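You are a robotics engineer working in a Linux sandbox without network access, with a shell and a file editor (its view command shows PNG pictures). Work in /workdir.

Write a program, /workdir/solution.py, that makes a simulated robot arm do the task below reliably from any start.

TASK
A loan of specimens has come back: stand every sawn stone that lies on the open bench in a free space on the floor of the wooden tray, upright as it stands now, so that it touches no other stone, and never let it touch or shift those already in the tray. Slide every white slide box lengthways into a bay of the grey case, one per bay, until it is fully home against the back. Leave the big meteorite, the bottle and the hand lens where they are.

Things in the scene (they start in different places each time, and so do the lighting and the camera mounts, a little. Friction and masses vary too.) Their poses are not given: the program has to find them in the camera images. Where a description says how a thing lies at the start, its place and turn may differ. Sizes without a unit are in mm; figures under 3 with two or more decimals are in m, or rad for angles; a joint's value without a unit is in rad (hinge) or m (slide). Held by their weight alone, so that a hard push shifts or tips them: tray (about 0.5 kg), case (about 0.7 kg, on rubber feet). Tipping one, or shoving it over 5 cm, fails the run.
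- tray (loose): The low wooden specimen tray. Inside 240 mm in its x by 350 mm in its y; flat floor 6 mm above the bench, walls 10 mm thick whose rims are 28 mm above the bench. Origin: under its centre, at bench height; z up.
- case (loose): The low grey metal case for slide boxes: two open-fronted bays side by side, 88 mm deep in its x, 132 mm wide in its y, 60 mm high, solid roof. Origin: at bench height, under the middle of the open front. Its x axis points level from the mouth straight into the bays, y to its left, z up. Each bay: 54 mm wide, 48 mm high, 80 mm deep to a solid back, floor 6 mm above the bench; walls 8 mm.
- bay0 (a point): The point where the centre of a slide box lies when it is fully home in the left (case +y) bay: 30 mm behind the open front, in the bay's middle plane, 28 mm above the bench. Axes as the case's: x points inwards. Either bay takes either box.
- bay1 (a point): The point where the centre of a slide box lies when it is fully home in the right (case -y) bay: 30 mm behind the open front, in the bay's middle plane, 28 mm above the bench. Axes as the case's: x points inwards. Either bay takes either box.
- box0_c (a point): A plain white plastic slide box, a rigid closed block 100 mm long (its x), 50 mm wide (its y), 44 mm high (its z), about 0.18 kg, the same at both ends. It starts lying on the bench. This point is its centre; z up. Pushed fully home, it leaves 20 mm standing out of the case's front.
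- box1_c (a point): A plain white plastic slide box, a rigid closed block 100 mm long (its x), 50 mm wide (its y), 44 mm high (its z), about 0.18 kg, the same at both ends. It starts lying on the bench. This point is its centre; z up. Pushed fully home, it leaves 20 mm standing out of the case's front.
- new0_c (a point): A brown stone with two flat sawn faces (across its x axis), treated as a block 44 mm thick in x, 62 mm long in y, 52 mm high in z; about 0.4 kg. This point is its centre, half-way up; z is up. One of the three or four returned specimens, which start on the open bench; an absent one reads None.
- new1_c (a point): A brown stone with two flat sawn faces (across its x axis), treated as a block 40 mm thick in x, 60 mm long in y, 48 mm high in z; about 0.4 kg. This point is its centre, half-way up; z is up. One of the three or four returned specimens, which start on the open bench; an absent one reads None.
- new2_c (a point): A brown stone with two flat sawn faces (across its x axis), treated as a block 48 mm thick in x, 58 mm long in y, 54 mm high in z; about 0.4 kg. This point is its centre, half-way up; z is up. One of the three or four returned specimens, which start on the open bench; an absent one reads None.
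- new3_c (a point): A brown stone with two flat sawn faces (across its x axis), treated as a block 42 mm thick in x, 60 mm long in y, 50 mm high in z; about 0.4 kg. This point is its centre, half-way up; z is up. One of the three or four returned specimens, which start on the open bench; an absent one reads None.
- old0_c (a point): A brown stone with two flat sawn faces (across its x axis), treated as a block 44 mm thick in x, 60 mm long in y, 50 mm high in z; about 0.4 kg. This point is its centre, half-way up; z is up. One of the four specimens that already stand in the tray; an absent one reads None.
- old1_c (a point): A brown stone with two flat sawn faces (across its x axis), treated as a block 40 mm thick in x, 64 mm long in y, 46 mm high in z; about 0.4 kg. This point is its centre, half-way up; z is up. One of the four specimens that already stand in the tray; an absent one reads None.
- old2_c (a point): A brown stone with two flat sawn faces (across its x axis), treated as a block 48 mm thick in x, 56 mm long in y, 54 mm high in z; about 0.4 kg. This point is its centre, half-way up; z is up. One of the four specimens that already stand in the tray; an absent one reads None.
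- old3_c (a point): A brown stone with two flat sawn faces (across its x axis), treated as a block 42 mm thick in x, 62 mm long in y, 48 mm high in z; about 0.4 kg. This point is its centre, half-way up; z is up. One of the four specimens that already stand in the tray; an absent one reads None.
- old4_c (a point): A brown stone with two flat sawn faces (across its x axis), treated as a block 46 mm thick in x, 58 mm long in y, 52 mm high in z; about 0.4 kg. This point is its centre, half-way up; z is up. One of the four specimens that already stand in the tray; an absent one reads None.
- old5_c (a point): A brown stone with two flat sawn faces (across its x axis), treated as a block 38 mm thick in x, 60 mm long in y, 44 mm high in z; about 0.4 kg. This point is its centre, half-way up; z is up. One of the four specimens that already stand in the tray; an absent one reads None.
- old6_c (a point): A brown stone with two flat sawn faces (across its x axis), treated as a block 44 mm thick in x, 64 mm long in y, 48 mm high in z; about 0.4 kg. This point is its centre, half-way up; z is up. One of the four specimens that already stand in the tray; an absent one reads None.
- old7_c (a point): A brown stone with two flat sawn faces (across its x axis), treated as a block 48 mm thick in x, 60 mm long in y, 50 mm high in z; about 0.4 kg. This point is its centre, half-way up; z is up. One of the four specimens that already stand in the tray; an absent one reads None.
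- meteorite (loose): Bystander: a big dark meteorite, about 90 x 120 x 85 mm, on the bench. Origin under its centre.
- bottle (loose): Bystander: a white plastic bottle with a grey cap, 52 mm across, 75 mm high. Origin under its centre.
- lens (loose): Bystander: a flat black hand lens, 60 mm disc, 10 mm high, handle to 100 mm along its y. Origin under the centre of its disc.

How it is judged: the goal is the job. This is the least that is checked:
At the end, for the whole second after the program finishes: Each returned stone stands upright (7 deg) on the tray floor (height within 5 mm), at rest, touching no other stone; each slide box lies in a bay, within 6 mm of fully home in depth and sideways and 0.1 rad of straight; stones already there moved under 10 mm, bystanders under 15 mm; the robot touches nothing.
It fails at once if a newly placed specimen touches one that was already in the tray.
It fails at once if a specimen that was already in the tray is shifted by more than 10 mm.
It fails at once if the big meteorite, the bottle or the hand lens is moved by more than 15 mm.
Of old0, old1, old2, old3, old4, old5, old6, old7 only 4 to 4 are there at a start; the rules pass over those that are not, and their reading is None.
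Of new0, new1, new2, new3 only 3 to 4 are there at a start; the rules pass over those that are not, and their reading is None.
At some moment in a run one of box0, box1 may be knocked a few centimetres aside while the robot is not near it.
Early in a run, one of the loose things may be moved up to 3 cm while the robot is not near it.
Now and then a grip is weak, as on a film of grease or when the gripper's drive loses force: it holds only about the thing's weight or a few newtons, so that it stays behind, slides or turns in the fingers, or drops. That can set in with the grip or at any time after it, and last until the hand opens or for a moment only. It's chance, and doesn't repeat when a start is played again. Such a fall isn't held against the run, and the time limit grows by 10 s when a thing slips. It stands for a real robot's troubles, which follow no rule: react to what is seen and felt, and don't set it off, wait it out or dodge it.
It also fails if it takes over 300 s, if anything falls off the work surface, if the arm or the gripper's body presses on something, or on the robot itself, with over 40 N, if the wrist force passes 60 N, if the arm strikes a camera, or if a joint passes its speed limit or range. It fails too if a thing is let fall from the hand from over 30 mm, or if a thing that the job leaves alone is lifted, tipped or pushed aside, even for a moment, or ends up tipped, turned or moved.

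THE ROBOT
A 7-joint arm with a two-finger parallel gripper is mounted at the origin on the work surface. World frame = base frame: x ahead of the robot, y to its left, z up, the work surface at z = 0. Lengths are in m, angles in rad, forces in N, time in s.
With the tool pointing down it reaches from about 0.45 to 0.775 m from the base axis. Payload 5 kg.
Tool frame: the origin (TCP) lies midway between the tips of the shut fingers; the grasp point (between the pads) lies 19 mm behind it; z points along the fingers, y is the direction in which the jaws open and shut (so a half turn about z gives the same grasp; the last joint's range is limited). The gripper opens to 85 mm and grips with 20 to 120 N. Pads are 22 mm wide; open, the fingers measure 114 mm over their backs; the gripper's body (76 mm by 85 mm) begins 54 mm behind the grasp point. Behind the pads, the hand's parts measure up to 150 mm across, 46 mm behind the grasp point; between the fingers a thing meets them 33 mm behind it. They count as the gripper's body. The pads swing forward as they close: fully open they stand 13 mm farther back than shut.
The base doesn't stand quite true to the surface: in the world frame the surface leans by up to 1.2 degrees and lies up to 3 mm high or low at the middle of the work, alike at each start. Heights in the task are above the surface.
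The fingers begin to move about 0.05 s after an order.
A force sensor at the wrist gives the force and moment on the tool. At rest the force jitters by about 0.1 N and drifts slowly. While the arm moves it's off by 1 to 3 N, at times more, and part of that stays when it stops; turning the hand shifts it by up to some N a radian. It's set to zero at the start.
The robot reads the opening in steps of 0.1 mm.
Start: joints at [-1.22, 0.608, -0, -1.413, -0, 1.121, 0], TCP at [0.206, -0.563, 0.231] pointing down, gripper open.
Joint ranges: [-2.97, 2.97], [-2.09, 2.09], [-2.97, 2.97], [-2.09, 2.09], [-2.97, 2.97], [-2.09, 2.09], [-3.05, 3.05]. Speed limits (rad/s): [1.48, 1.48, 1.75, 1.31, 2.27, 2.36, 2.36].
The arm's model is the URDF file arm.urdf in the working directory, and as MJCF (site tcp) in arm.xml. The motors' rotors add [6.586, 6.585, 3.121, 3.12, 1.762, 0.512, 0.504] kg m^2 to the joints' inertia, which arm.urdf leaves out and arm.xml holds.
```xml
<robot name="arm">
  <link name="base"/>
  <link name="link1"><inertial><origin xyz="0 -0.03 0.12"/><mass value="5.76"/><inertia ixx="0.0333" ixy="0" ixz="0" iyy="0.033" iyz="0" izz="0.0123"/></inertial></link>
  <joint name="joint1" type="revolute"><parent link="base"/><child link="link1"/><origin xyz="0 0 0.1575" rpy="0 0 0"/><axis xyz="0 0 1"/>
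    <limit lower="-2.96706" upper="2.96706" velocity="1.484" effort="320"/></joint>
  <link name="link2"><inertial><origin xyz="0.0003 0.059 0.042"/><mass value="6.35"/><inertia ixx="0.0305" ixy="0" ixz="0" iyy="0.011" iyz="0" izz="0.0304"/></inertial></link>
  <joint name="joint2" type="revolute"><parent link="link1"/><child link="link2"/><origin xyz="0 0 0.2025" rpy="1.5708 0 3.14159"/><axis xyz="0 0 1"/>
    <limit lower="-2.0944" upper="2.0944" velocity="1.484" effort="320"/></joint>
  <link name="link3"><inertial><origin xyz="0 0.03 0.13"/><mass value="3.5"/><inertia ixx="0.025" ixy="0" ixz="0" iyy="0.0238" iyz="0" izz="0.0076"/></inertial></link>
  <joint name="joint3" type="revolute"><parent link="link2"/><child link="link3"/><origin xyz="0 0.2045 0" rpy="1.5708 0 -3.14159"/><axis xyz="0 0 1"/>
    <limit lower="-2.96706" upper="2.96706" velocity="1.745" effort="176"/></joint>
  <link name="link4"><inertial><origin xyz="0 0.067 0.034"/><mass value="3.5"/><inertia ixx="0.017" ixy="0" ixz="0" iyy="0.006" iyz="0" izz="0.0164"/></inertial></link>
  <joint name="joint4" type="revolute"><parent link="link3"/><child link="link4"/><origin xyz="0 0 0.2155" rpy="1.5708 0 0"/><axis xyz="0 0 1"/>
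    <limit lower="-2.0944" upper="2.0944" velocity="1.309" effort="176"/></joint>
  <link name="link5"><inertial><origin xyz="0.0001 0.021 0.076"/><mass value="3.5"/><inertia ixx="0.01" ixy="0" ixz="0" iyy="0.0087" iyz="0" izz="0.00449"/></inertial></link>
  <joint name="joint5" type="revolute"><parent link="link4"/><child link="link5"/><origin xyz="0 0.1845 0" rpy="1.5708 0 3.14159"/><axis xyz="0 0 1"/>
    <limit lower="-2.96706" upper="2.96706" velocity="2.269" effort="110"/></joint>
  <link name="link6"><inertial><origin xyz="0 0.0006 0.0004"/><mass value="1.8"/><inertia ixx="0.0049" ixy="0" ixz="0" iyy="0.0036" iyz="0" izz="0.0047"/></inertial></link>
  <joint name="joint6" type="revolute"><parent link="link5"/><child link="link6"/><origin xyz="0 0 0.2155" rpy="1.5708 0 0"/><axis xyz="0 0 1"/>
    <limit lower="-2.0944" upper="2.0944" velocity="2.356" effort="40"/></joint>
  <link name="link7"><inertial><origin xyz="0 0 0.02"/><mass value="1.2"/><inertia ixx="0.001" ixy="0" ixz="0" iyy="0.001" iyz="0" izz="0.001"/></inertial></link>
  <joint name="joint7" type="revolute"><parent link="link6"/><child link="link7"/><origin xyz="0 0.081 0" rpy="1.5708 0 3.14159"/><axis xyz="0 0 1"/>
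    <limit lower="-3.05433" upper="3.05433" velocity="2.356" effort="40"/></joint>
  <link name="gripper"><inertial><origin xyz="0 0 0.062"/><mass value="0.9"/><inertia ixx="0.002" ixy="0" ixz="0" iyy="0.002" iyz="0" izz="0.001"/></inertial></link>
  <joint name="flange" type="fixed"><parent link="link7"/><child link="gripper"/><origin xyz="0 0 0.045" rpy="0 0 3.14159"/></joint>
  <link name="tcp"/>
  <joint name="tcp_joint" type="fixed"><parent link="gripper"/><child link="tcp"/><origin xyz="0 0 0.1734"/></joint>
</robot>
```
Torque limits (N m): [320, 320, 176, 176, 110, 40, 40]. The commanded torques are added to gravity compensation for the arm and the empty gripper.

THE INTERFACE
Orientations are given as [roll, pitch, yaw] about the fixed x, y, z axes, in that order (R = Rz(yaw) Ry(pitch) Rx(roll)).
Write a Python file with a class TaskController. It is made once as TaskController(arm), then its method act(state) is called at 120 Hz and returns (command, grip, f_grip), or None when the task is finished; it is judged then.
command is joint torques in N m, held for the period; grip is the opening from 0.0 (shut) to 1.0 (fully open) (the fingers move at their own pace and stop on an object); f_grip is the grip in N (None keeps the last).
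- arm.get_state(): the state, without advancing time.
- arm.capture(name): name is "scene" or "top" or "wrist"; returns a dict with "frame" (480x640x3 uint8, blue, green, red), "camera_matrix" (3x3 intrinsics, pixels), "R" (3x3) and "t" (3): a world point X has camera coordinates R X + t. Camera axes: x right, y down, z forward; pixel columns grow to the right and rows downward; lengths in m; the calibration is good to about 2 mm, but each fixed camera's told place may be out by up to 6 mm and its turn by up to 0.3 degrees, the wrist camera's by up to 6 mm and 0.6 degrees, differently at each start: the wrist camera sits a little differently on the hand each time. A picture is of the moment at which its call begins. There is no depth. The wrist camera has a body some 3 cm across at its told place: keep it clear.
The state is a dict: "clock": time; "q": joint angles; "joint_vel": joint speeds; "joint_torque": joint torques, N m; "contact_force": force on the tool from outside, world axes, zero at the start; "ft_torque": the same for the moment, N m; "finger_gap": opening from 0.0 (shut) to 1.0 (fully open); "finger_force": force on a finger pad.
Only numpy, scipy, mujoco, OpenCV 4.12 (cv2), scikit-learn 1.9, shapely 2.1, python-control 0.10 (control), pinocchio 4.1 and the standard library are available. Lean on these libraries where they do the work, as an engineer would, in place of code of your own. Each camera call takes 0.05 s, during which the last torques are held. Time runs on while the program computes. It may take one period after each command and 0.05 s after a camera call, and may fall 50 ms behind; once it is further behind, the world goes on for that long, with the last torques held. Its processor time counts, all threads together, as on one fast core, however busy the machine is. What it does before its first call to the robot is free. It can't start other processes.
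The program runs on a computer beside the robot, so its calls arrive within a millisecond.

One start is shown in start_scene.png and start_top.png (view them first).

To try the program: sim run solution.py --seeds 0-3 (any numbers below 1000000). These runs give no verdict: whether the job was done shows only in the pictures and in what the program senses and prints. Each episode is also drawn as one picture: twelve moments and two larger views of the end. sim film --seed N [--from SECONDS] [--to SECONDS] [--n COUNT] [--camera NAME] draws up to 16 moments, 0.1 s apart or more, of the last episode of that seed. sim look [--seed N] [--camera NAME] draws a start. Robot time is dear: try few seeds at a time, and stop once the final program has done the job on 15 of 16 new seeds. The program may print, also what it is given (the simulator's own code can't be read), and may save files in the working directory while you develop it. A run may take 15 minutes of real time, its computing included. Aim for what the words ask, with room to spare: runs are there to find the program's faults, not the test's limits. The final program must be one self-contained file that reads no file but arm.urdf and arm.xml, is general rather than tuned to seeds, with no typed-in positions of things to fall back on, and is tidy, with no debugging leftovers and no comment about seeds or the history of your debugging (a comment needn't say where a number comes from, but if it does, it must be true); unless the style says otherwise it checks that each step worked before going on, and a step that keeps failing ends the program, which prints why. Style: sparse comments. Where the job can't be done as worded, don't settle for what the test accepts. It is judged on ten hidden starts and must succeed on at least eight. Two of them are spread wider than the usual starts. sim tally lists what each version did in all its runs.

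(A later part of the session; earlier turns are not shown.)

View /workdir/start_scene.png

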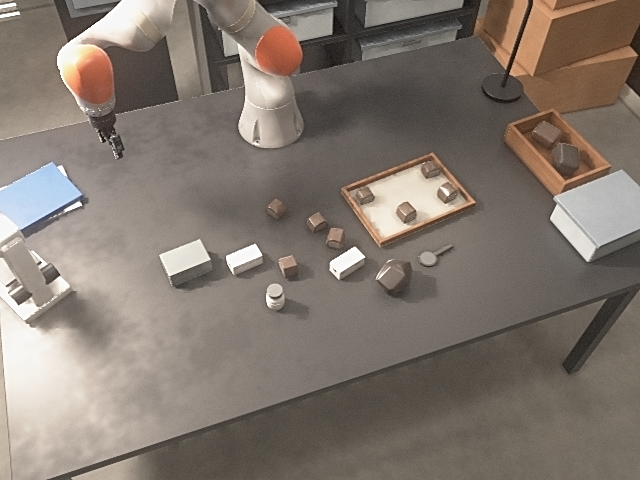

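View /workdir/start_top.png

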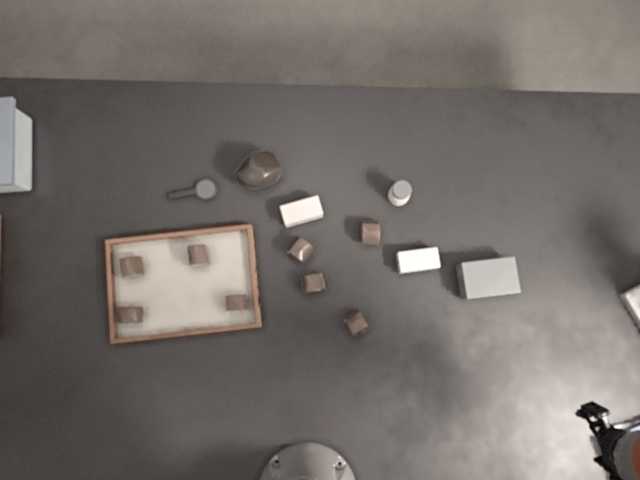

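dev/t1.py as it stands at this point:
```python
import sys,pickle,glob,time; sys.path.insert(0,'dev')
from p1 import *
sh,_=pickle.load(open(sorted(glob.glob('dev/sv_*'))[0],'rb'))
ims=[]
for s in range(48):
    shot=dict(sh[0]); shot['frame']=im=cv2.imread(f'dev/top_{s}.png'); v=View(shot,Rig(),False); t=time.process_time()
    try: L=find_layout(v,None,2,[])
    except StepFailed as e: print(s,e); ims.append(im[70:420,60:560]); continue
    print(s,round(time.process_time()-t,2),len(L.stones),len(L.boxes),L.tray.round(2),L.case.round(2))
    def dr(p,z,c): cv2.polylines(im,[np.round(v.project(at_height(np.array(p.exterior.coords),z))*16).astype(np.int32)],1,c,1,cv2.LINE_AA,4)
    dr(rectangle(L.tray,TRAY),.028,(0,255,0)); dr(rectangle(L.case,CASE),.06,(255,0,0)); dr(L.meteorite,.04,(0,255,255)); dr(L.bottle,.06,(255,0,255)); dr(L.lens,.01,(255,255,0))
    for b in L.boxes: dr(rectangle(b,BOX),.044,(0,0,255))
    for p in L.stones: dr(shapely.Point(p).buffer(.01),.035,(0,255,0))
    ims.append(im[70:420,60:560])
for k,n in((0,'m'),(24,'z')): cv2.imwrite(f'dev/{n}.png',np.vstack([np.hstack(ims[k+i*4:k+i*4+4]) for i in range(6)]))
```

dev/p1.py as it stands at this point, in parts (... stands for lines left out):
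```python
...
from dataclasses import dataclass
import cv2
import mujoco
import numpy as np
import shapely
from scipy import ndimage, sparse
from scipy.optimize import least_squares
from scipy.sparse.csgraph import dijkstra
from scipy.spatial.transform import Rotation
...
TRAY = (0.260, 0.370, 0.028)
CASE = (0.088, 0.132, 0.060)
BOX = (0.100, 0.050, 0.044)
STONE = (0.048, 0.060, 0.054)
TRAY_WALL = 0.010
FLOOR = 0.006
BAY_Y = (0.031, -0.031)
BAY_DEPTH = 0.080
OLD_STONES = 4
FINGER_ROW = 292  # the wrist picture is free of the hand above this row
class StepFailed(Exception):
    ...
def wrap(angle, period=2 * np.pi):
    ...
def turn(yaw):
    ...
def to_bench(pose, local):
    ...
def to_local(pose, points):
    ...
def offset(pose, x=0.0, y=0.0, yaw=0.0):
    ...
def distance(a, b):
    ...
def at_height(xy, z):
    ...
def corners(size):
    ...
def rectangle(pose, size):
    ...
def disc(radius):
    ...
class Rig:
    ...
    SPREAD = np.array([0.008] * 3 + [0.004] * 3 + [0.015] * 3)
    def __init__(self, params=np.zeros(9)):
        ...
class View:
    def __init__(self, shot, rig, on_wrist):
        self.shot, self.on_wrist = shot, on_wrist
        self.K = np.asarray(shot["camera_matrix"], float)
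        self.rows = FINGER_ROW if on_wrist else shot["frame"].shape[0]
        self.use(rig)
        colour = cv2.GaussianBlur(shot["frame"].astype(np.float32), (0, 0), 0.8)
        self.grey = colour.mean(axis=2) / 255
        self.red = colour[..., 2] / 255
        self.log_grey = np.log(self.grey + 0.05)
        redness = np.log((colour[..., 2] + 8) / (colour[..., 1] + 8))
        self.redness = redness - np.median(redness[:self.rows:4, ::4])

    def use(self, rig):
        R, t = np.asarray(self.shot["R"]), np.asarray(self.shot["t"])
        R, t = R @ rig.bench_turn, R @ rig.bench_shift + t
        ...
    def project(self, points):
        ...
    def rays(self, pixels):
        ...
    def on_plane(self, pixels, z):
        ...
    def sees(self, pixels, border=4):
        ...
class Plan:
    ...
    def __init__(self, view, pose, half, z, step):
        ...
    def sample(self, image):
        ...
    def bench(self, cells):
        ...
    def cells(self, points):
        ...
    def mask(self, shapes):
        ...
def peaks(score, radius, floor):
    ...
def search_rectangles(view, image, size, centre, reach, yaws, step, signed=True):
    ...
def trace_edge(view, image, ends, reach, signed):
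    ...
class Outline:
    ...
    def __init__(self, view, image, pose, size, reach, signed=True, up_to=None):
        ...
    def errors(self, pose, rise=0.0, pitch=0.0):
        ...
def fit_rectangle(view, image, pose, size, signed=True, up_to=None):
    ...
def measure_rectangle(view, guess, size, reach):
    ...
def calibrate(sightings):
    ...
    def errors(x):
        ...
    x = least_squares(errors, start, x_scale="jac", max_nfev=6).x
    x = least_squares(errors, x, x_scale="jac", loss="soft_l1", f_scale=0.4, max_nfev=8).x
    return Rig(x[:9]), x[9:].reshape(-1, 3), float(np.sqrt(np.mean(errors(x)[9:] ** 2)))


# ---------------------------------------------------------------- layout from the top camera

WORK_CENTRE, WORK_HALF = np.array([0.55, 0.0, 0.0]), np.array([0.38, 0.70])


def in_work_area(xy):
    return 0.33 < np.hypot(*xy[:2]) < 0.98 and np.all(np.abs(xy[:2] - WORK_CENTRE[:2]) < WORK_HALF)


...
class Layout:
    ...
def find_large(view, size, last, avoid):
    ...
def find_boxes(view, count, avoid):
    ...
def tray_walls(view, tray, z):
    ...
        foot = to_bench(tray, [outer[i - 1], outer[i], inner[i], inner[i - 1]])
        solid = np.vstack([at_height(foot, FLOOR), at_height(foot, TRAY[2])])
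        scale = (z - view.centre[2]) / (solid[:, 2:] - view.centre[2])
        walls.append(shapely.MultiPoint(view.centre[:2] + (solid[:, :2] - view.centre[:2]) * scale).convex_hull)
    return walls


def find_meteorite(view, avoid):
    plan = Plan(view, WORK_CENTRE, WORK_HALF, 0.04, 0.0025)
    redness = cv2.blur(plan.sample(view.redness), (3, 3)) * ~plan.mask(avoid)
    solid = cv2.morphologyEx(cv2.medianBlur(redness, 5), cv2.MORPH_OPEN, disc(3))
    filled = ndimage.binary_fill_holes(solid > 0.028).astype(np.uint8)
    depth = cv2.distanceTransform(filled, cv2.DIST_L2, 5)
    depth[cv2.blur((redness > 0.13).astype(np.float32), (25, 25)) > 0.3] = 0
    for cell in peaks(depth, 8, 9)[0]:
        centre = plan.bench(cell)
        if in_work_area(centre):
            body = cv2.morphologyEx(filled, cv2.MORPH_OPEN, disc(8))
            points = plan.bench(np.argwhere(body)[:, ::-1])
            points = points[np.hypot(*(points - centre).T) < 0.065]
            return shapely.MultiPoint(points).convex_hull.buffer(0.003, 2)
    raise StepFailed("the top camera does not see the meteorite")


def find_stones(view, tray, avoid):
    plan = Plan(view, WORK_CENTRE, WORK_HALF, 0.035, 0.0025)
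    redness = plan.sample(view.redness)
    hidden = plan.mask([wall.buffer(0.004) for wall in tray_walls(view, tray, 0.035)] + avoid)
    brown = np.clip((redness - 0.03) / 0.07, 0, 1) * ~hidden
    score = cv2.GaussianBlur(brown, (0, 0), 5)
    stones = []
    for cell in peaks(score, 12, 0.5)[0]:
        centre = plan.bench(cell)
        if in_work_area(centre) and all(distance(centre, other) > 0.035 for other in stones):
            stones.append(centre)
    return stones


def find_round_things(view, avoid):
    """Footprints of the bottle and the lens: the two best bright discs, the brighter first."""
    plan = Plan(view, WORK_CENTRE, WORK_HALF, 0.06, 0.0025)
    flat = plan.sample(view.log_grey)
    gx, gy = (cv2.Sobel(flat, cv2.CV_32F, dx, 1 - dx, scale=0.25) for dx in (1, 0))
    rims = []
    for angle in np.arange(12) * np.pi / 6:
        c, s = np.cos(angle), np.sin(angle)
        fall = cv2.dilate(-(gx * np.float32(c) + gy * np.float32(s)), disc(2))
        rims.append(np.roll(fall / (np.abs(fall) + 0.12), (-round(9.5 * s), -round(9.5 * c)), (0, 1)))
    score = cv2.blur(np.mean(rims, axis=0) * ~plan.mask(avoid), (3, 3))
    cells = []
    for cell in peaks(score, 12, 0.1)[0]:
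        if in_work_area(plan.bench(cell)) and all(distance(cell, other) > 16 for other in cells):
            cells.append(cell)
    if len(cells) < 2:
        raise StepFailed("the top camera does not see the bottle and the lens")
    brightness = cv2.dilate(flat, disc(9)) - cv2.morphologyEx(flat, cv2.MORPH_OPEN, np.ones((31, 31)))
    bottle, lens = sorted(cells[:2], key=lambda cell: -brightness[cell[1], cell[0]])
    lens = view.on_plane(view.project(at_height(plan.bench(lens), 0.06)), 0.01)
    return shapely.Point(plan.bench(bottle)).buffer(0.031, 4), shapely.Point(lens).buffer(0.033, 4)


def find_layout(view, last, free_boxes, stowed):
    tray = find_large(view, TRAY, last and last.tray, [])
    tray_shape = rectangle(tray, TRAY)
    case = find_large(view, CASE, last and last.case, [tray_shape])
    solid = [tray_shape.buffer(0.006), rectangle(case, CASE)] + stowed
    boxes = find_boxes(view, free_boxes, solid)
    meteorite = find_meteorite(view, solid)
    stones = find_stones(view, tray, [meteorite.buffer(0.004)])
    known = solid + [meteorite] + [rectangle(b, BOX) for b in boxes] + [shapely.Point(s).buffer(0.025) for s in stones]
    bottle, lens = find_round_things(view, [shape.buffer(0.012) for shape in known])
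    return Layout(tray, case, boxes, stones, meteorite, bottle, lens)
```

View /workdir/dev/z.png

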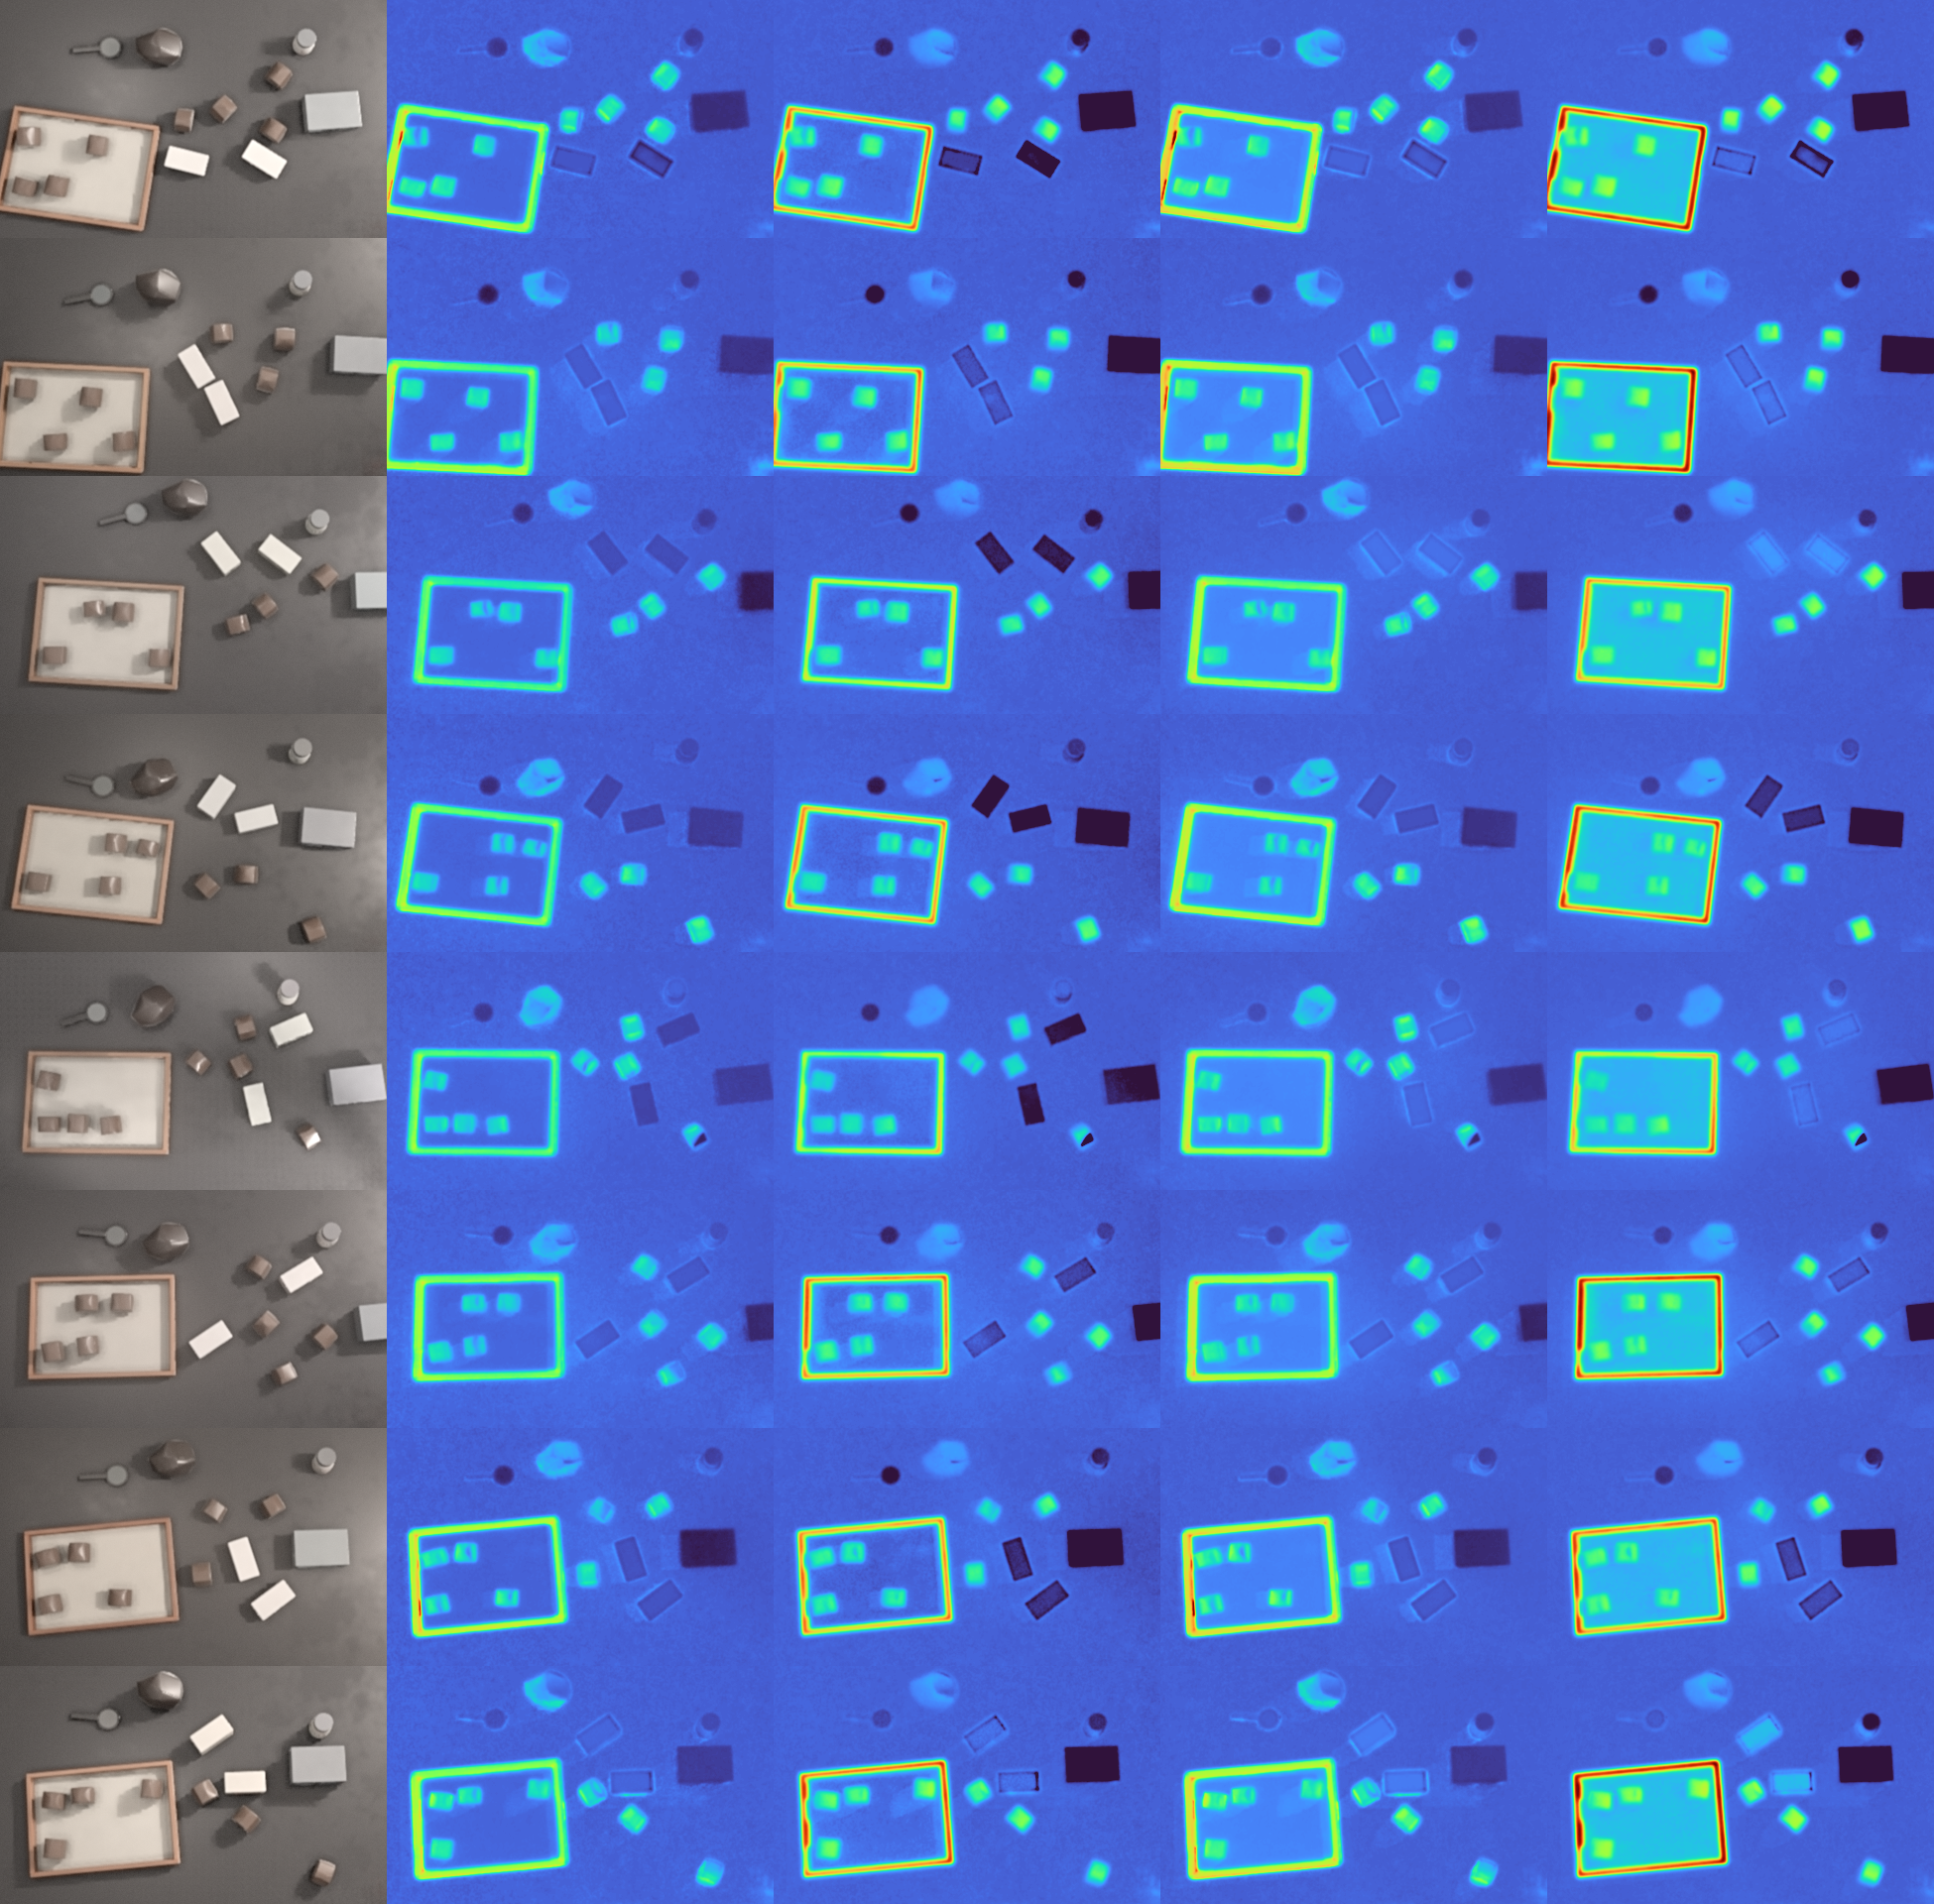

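```bash
cd /workdir; python - <<'E'
s=open('dev/p1.py').read()
s=s.replace("""        self.redness = redness - np.median(redness[:self.rows:4, ::4])
""","""        self.redness = redness - np.median(redness[:self.rows:4, ::4])
        # Weighting by brightness undoes the bleaching by white highlights.
        green = colour[..., 1]
        self.brown = self.redness * (green / np.median(green[:self.rows:4, ::4])) ** 1.5
""")
a=s.index("def find_meteorite"); 
s=s[:a]+'''def find_stones(view, tray, avoid):
    plan = Plan(view, WORK_CENTRE, WORK_HALF, 0.04, 0.0025)
    brown = plan.sample(view.brown)
    walls = plan.mask([wall.buffer(0.005) for wall in tray_walls(view, tray, 0.04)])
    inside = plan.mask([rectangle(tray, TRAY)]) & ~walls
    level = np.percentile(brown[inside], 95)
    score = cv2.GaussianBlur(np.clip(brown / level - 0.3, 0, 0.6) / 0.6 * ~(walls | plan.mask(avoid)), (0, 0), 5)
    stones = []
    for cell in peaks(score, 12, 0.38)[0]:
        centre = plan.bench(cell)
        if in_work_area(centre) and all(distance(centre, other) > 0.035 for other in stones):
            stones.append(centre)
    return stones


def find_meteorite(view, avoid):
    plan = Plan(view, WORK_CENTRE, WORK_HALF, 0.04, 0.0025)
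    tinted = cv2.blur(plan.sample(np.maximum(view.brown, 0.6 * view.redness)), (3, 3)) > 0.018
    tinted = (tinted & ~plan.mask(avoid)).astype(np.uint8)
    tinted = cv2.morphologyEx(cv2.morphologyEx(tinted, cv2.MORPH_OPEN, disc(2)), cv2.MORPH_CLOSE, disc(6))
    edges = np.hypot(*np.gradient(cv2.blur(plan.sample(view.log_grey), (2, 2)))) > 0.03
    score = cv2.GaussianBlur(tinted.astype(np.float32), (0, 0), 12)
    textured = cv2.blur(edges.astype(np.float32), (41, 41)) > 0.08
    for cell in peaks(score * textured, 8, 0.35)[0]:
        centre = plan.bench(cell)
        if in_work_area(centre):
            points = plan.bench(np.argwhere(cv2.morphologyEx(tinted, cv2.MORPH_OPEN, disc(5)))[:, ::-1])
            return shapely.MultiPoint(points[np.hypot(*(points - centre).T) < 0.066]).convex_hull.buffer(0.002, 2)
    raise StepFailed("the top camera does not see the meteorite")


def find_round_things(view, avoid):
    """Footprints of the bottle and the lens: the two best bright discs, the brighter first."""
    plan = Plan(view, WORK_CENTRE, WORK_HALF, 0.06, 0.0025)
    flat = plan.sample(view.log_grey)
    gx, gy = (cv2.Sobel(flat, cv2.CV_32F, dx, 1 - dx, scale=0.25) for dx in (1, 0))
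    rims = []
    for angle in np.arange(12) * np.pi / 6:
        c, s = np.cos(angle), np.sin(angle)
        fall = cv2.dilate(-(gx * np.float32(c) + gy * np.float32(s)), disc(2))
        rims.append(np.roll(fall / (np.abs(fall) + 0.12), (-round(9.5 * s), -round(9.5 * c)), (0, 1)))
    score = cv2.blur(np.sort(rims, axis=0)[:9].mean(axis=0) * ~plan.mask(avoid), (3, 3))
    cells = []
    for cell in peaks(score, 12, 0.05)[0]:
        if in_work_area(plan.bench(cell)) and all(distance(cell, other) > 16 for other in cells):
            cells.append(cell)
    if len(cells) < 2:
        raise StepFailed("the top camera does not see the bottle and the lens")
    brightness = cv2.dilate(cv2.blur(flat, (3, 3)), disc(9))
    bottle, lens = sorted(cells[:2], key=lambda cell: -brightness[cell[1], cell[0]])
    lens = view.on_plane(view.project(at_height(plan.bench(lens), 0.06)), 0.01)
    return shapely.Point(plan.bench(bottle)).buffer(0.031, 4), shapely.Point(lens).buffer(0.033, 4)


def find_layout(view, last, free_boxes, stowed):
    tray = find_large(view, TRAY, last and last.tray, [])
    tray_shape = rectangle(tray, TRAY)
    case = find_large(view, CASE, last and last.case, [tray_shape])
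    known = [rectangle(case, CASE)] + stowed
    boxes = find_boxes(view, free_boxes, known + [tray_shape])
    known += [rectangle(box, BOX) for box in boxes]
    stones = find_stones(view, tray, known)
    known += [tray_shape] + [shapely.Point(stone).buffer(0.03, 4) for stone in stones]
    meteorite = find_meteorite(view, [shape.buffer(0.008) for shape in known])
    bottle, lens = find_round_things(view, [shape.buffer(0.01) for shape in known + [meteorite]])
    return Layout(tray, case, boxes, stones, meteorite, bottle, lens)
'''
s=s.replace("np.array([0.55, 0.0, 0.0]), np.array([0.38, 0.70])","np.array([0.59, 0.0, 0.0]), np.array([0.37, 0.70])")
open('dev/p1.py','w').write(s)
E
OMP_NUM_THREADS=1 python dev/t1.py | cut -d'[' -f1 | tr '\n' ';'
```

View /workdir/dev/m.png

View /workdir/dev/z.png

```text
0 0.23 8 2 ;1 0.22 7 2 ;2 0.22 8 2 ;3 0.21 7 2 ;4 0.21 7 2 ;5 0.23 9 2 ;6 0.21 7 2 ;7 0.21 7 2 ;8 0.24 7 2 ;9 0.24 7 2 ;10 0.25 7 2 ;11 0.23 7 2 ;12 0.25 7 2 ;13 0.22 8 2 ;14 0.22 7 2 ;15 0.21 7 2 ;16 0.22 7 2 ;17 0.22 7 2 ;18 0.21 9 2 ;19 0.21 8 2 ;20 0.21 8 2 ;21 0.22 7 2 ;22 0.22 7 2 ;23 0.21 8 2 ;24 0.21 7 2 ;25 0.21 8 2 ;26 0.21 8 2 ;27 0.21 8 2 ;28 0.21 7 2 ;29 0.21 7 2 ;30 0.21 8 2 ;31 0.21 7 2 ;32 0.21 7 2 ;33 0.21 8 2 ;34 0.21 8 2 ;35 0.21 7 2 ;36 0.21 8 2 ;37 0.21 8 2 ;38 0.21 7 2 ;39 0.21 7 2 ;40 0.21 7 2 ;41 0.21 7 2 ;42 0.21 8 2 ;43 0.22 8 2 ;44 0.21 8 2 ;45 0.22 7 2 ;46 0.2 8 2 ;47 0.21 7 2 ;
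```

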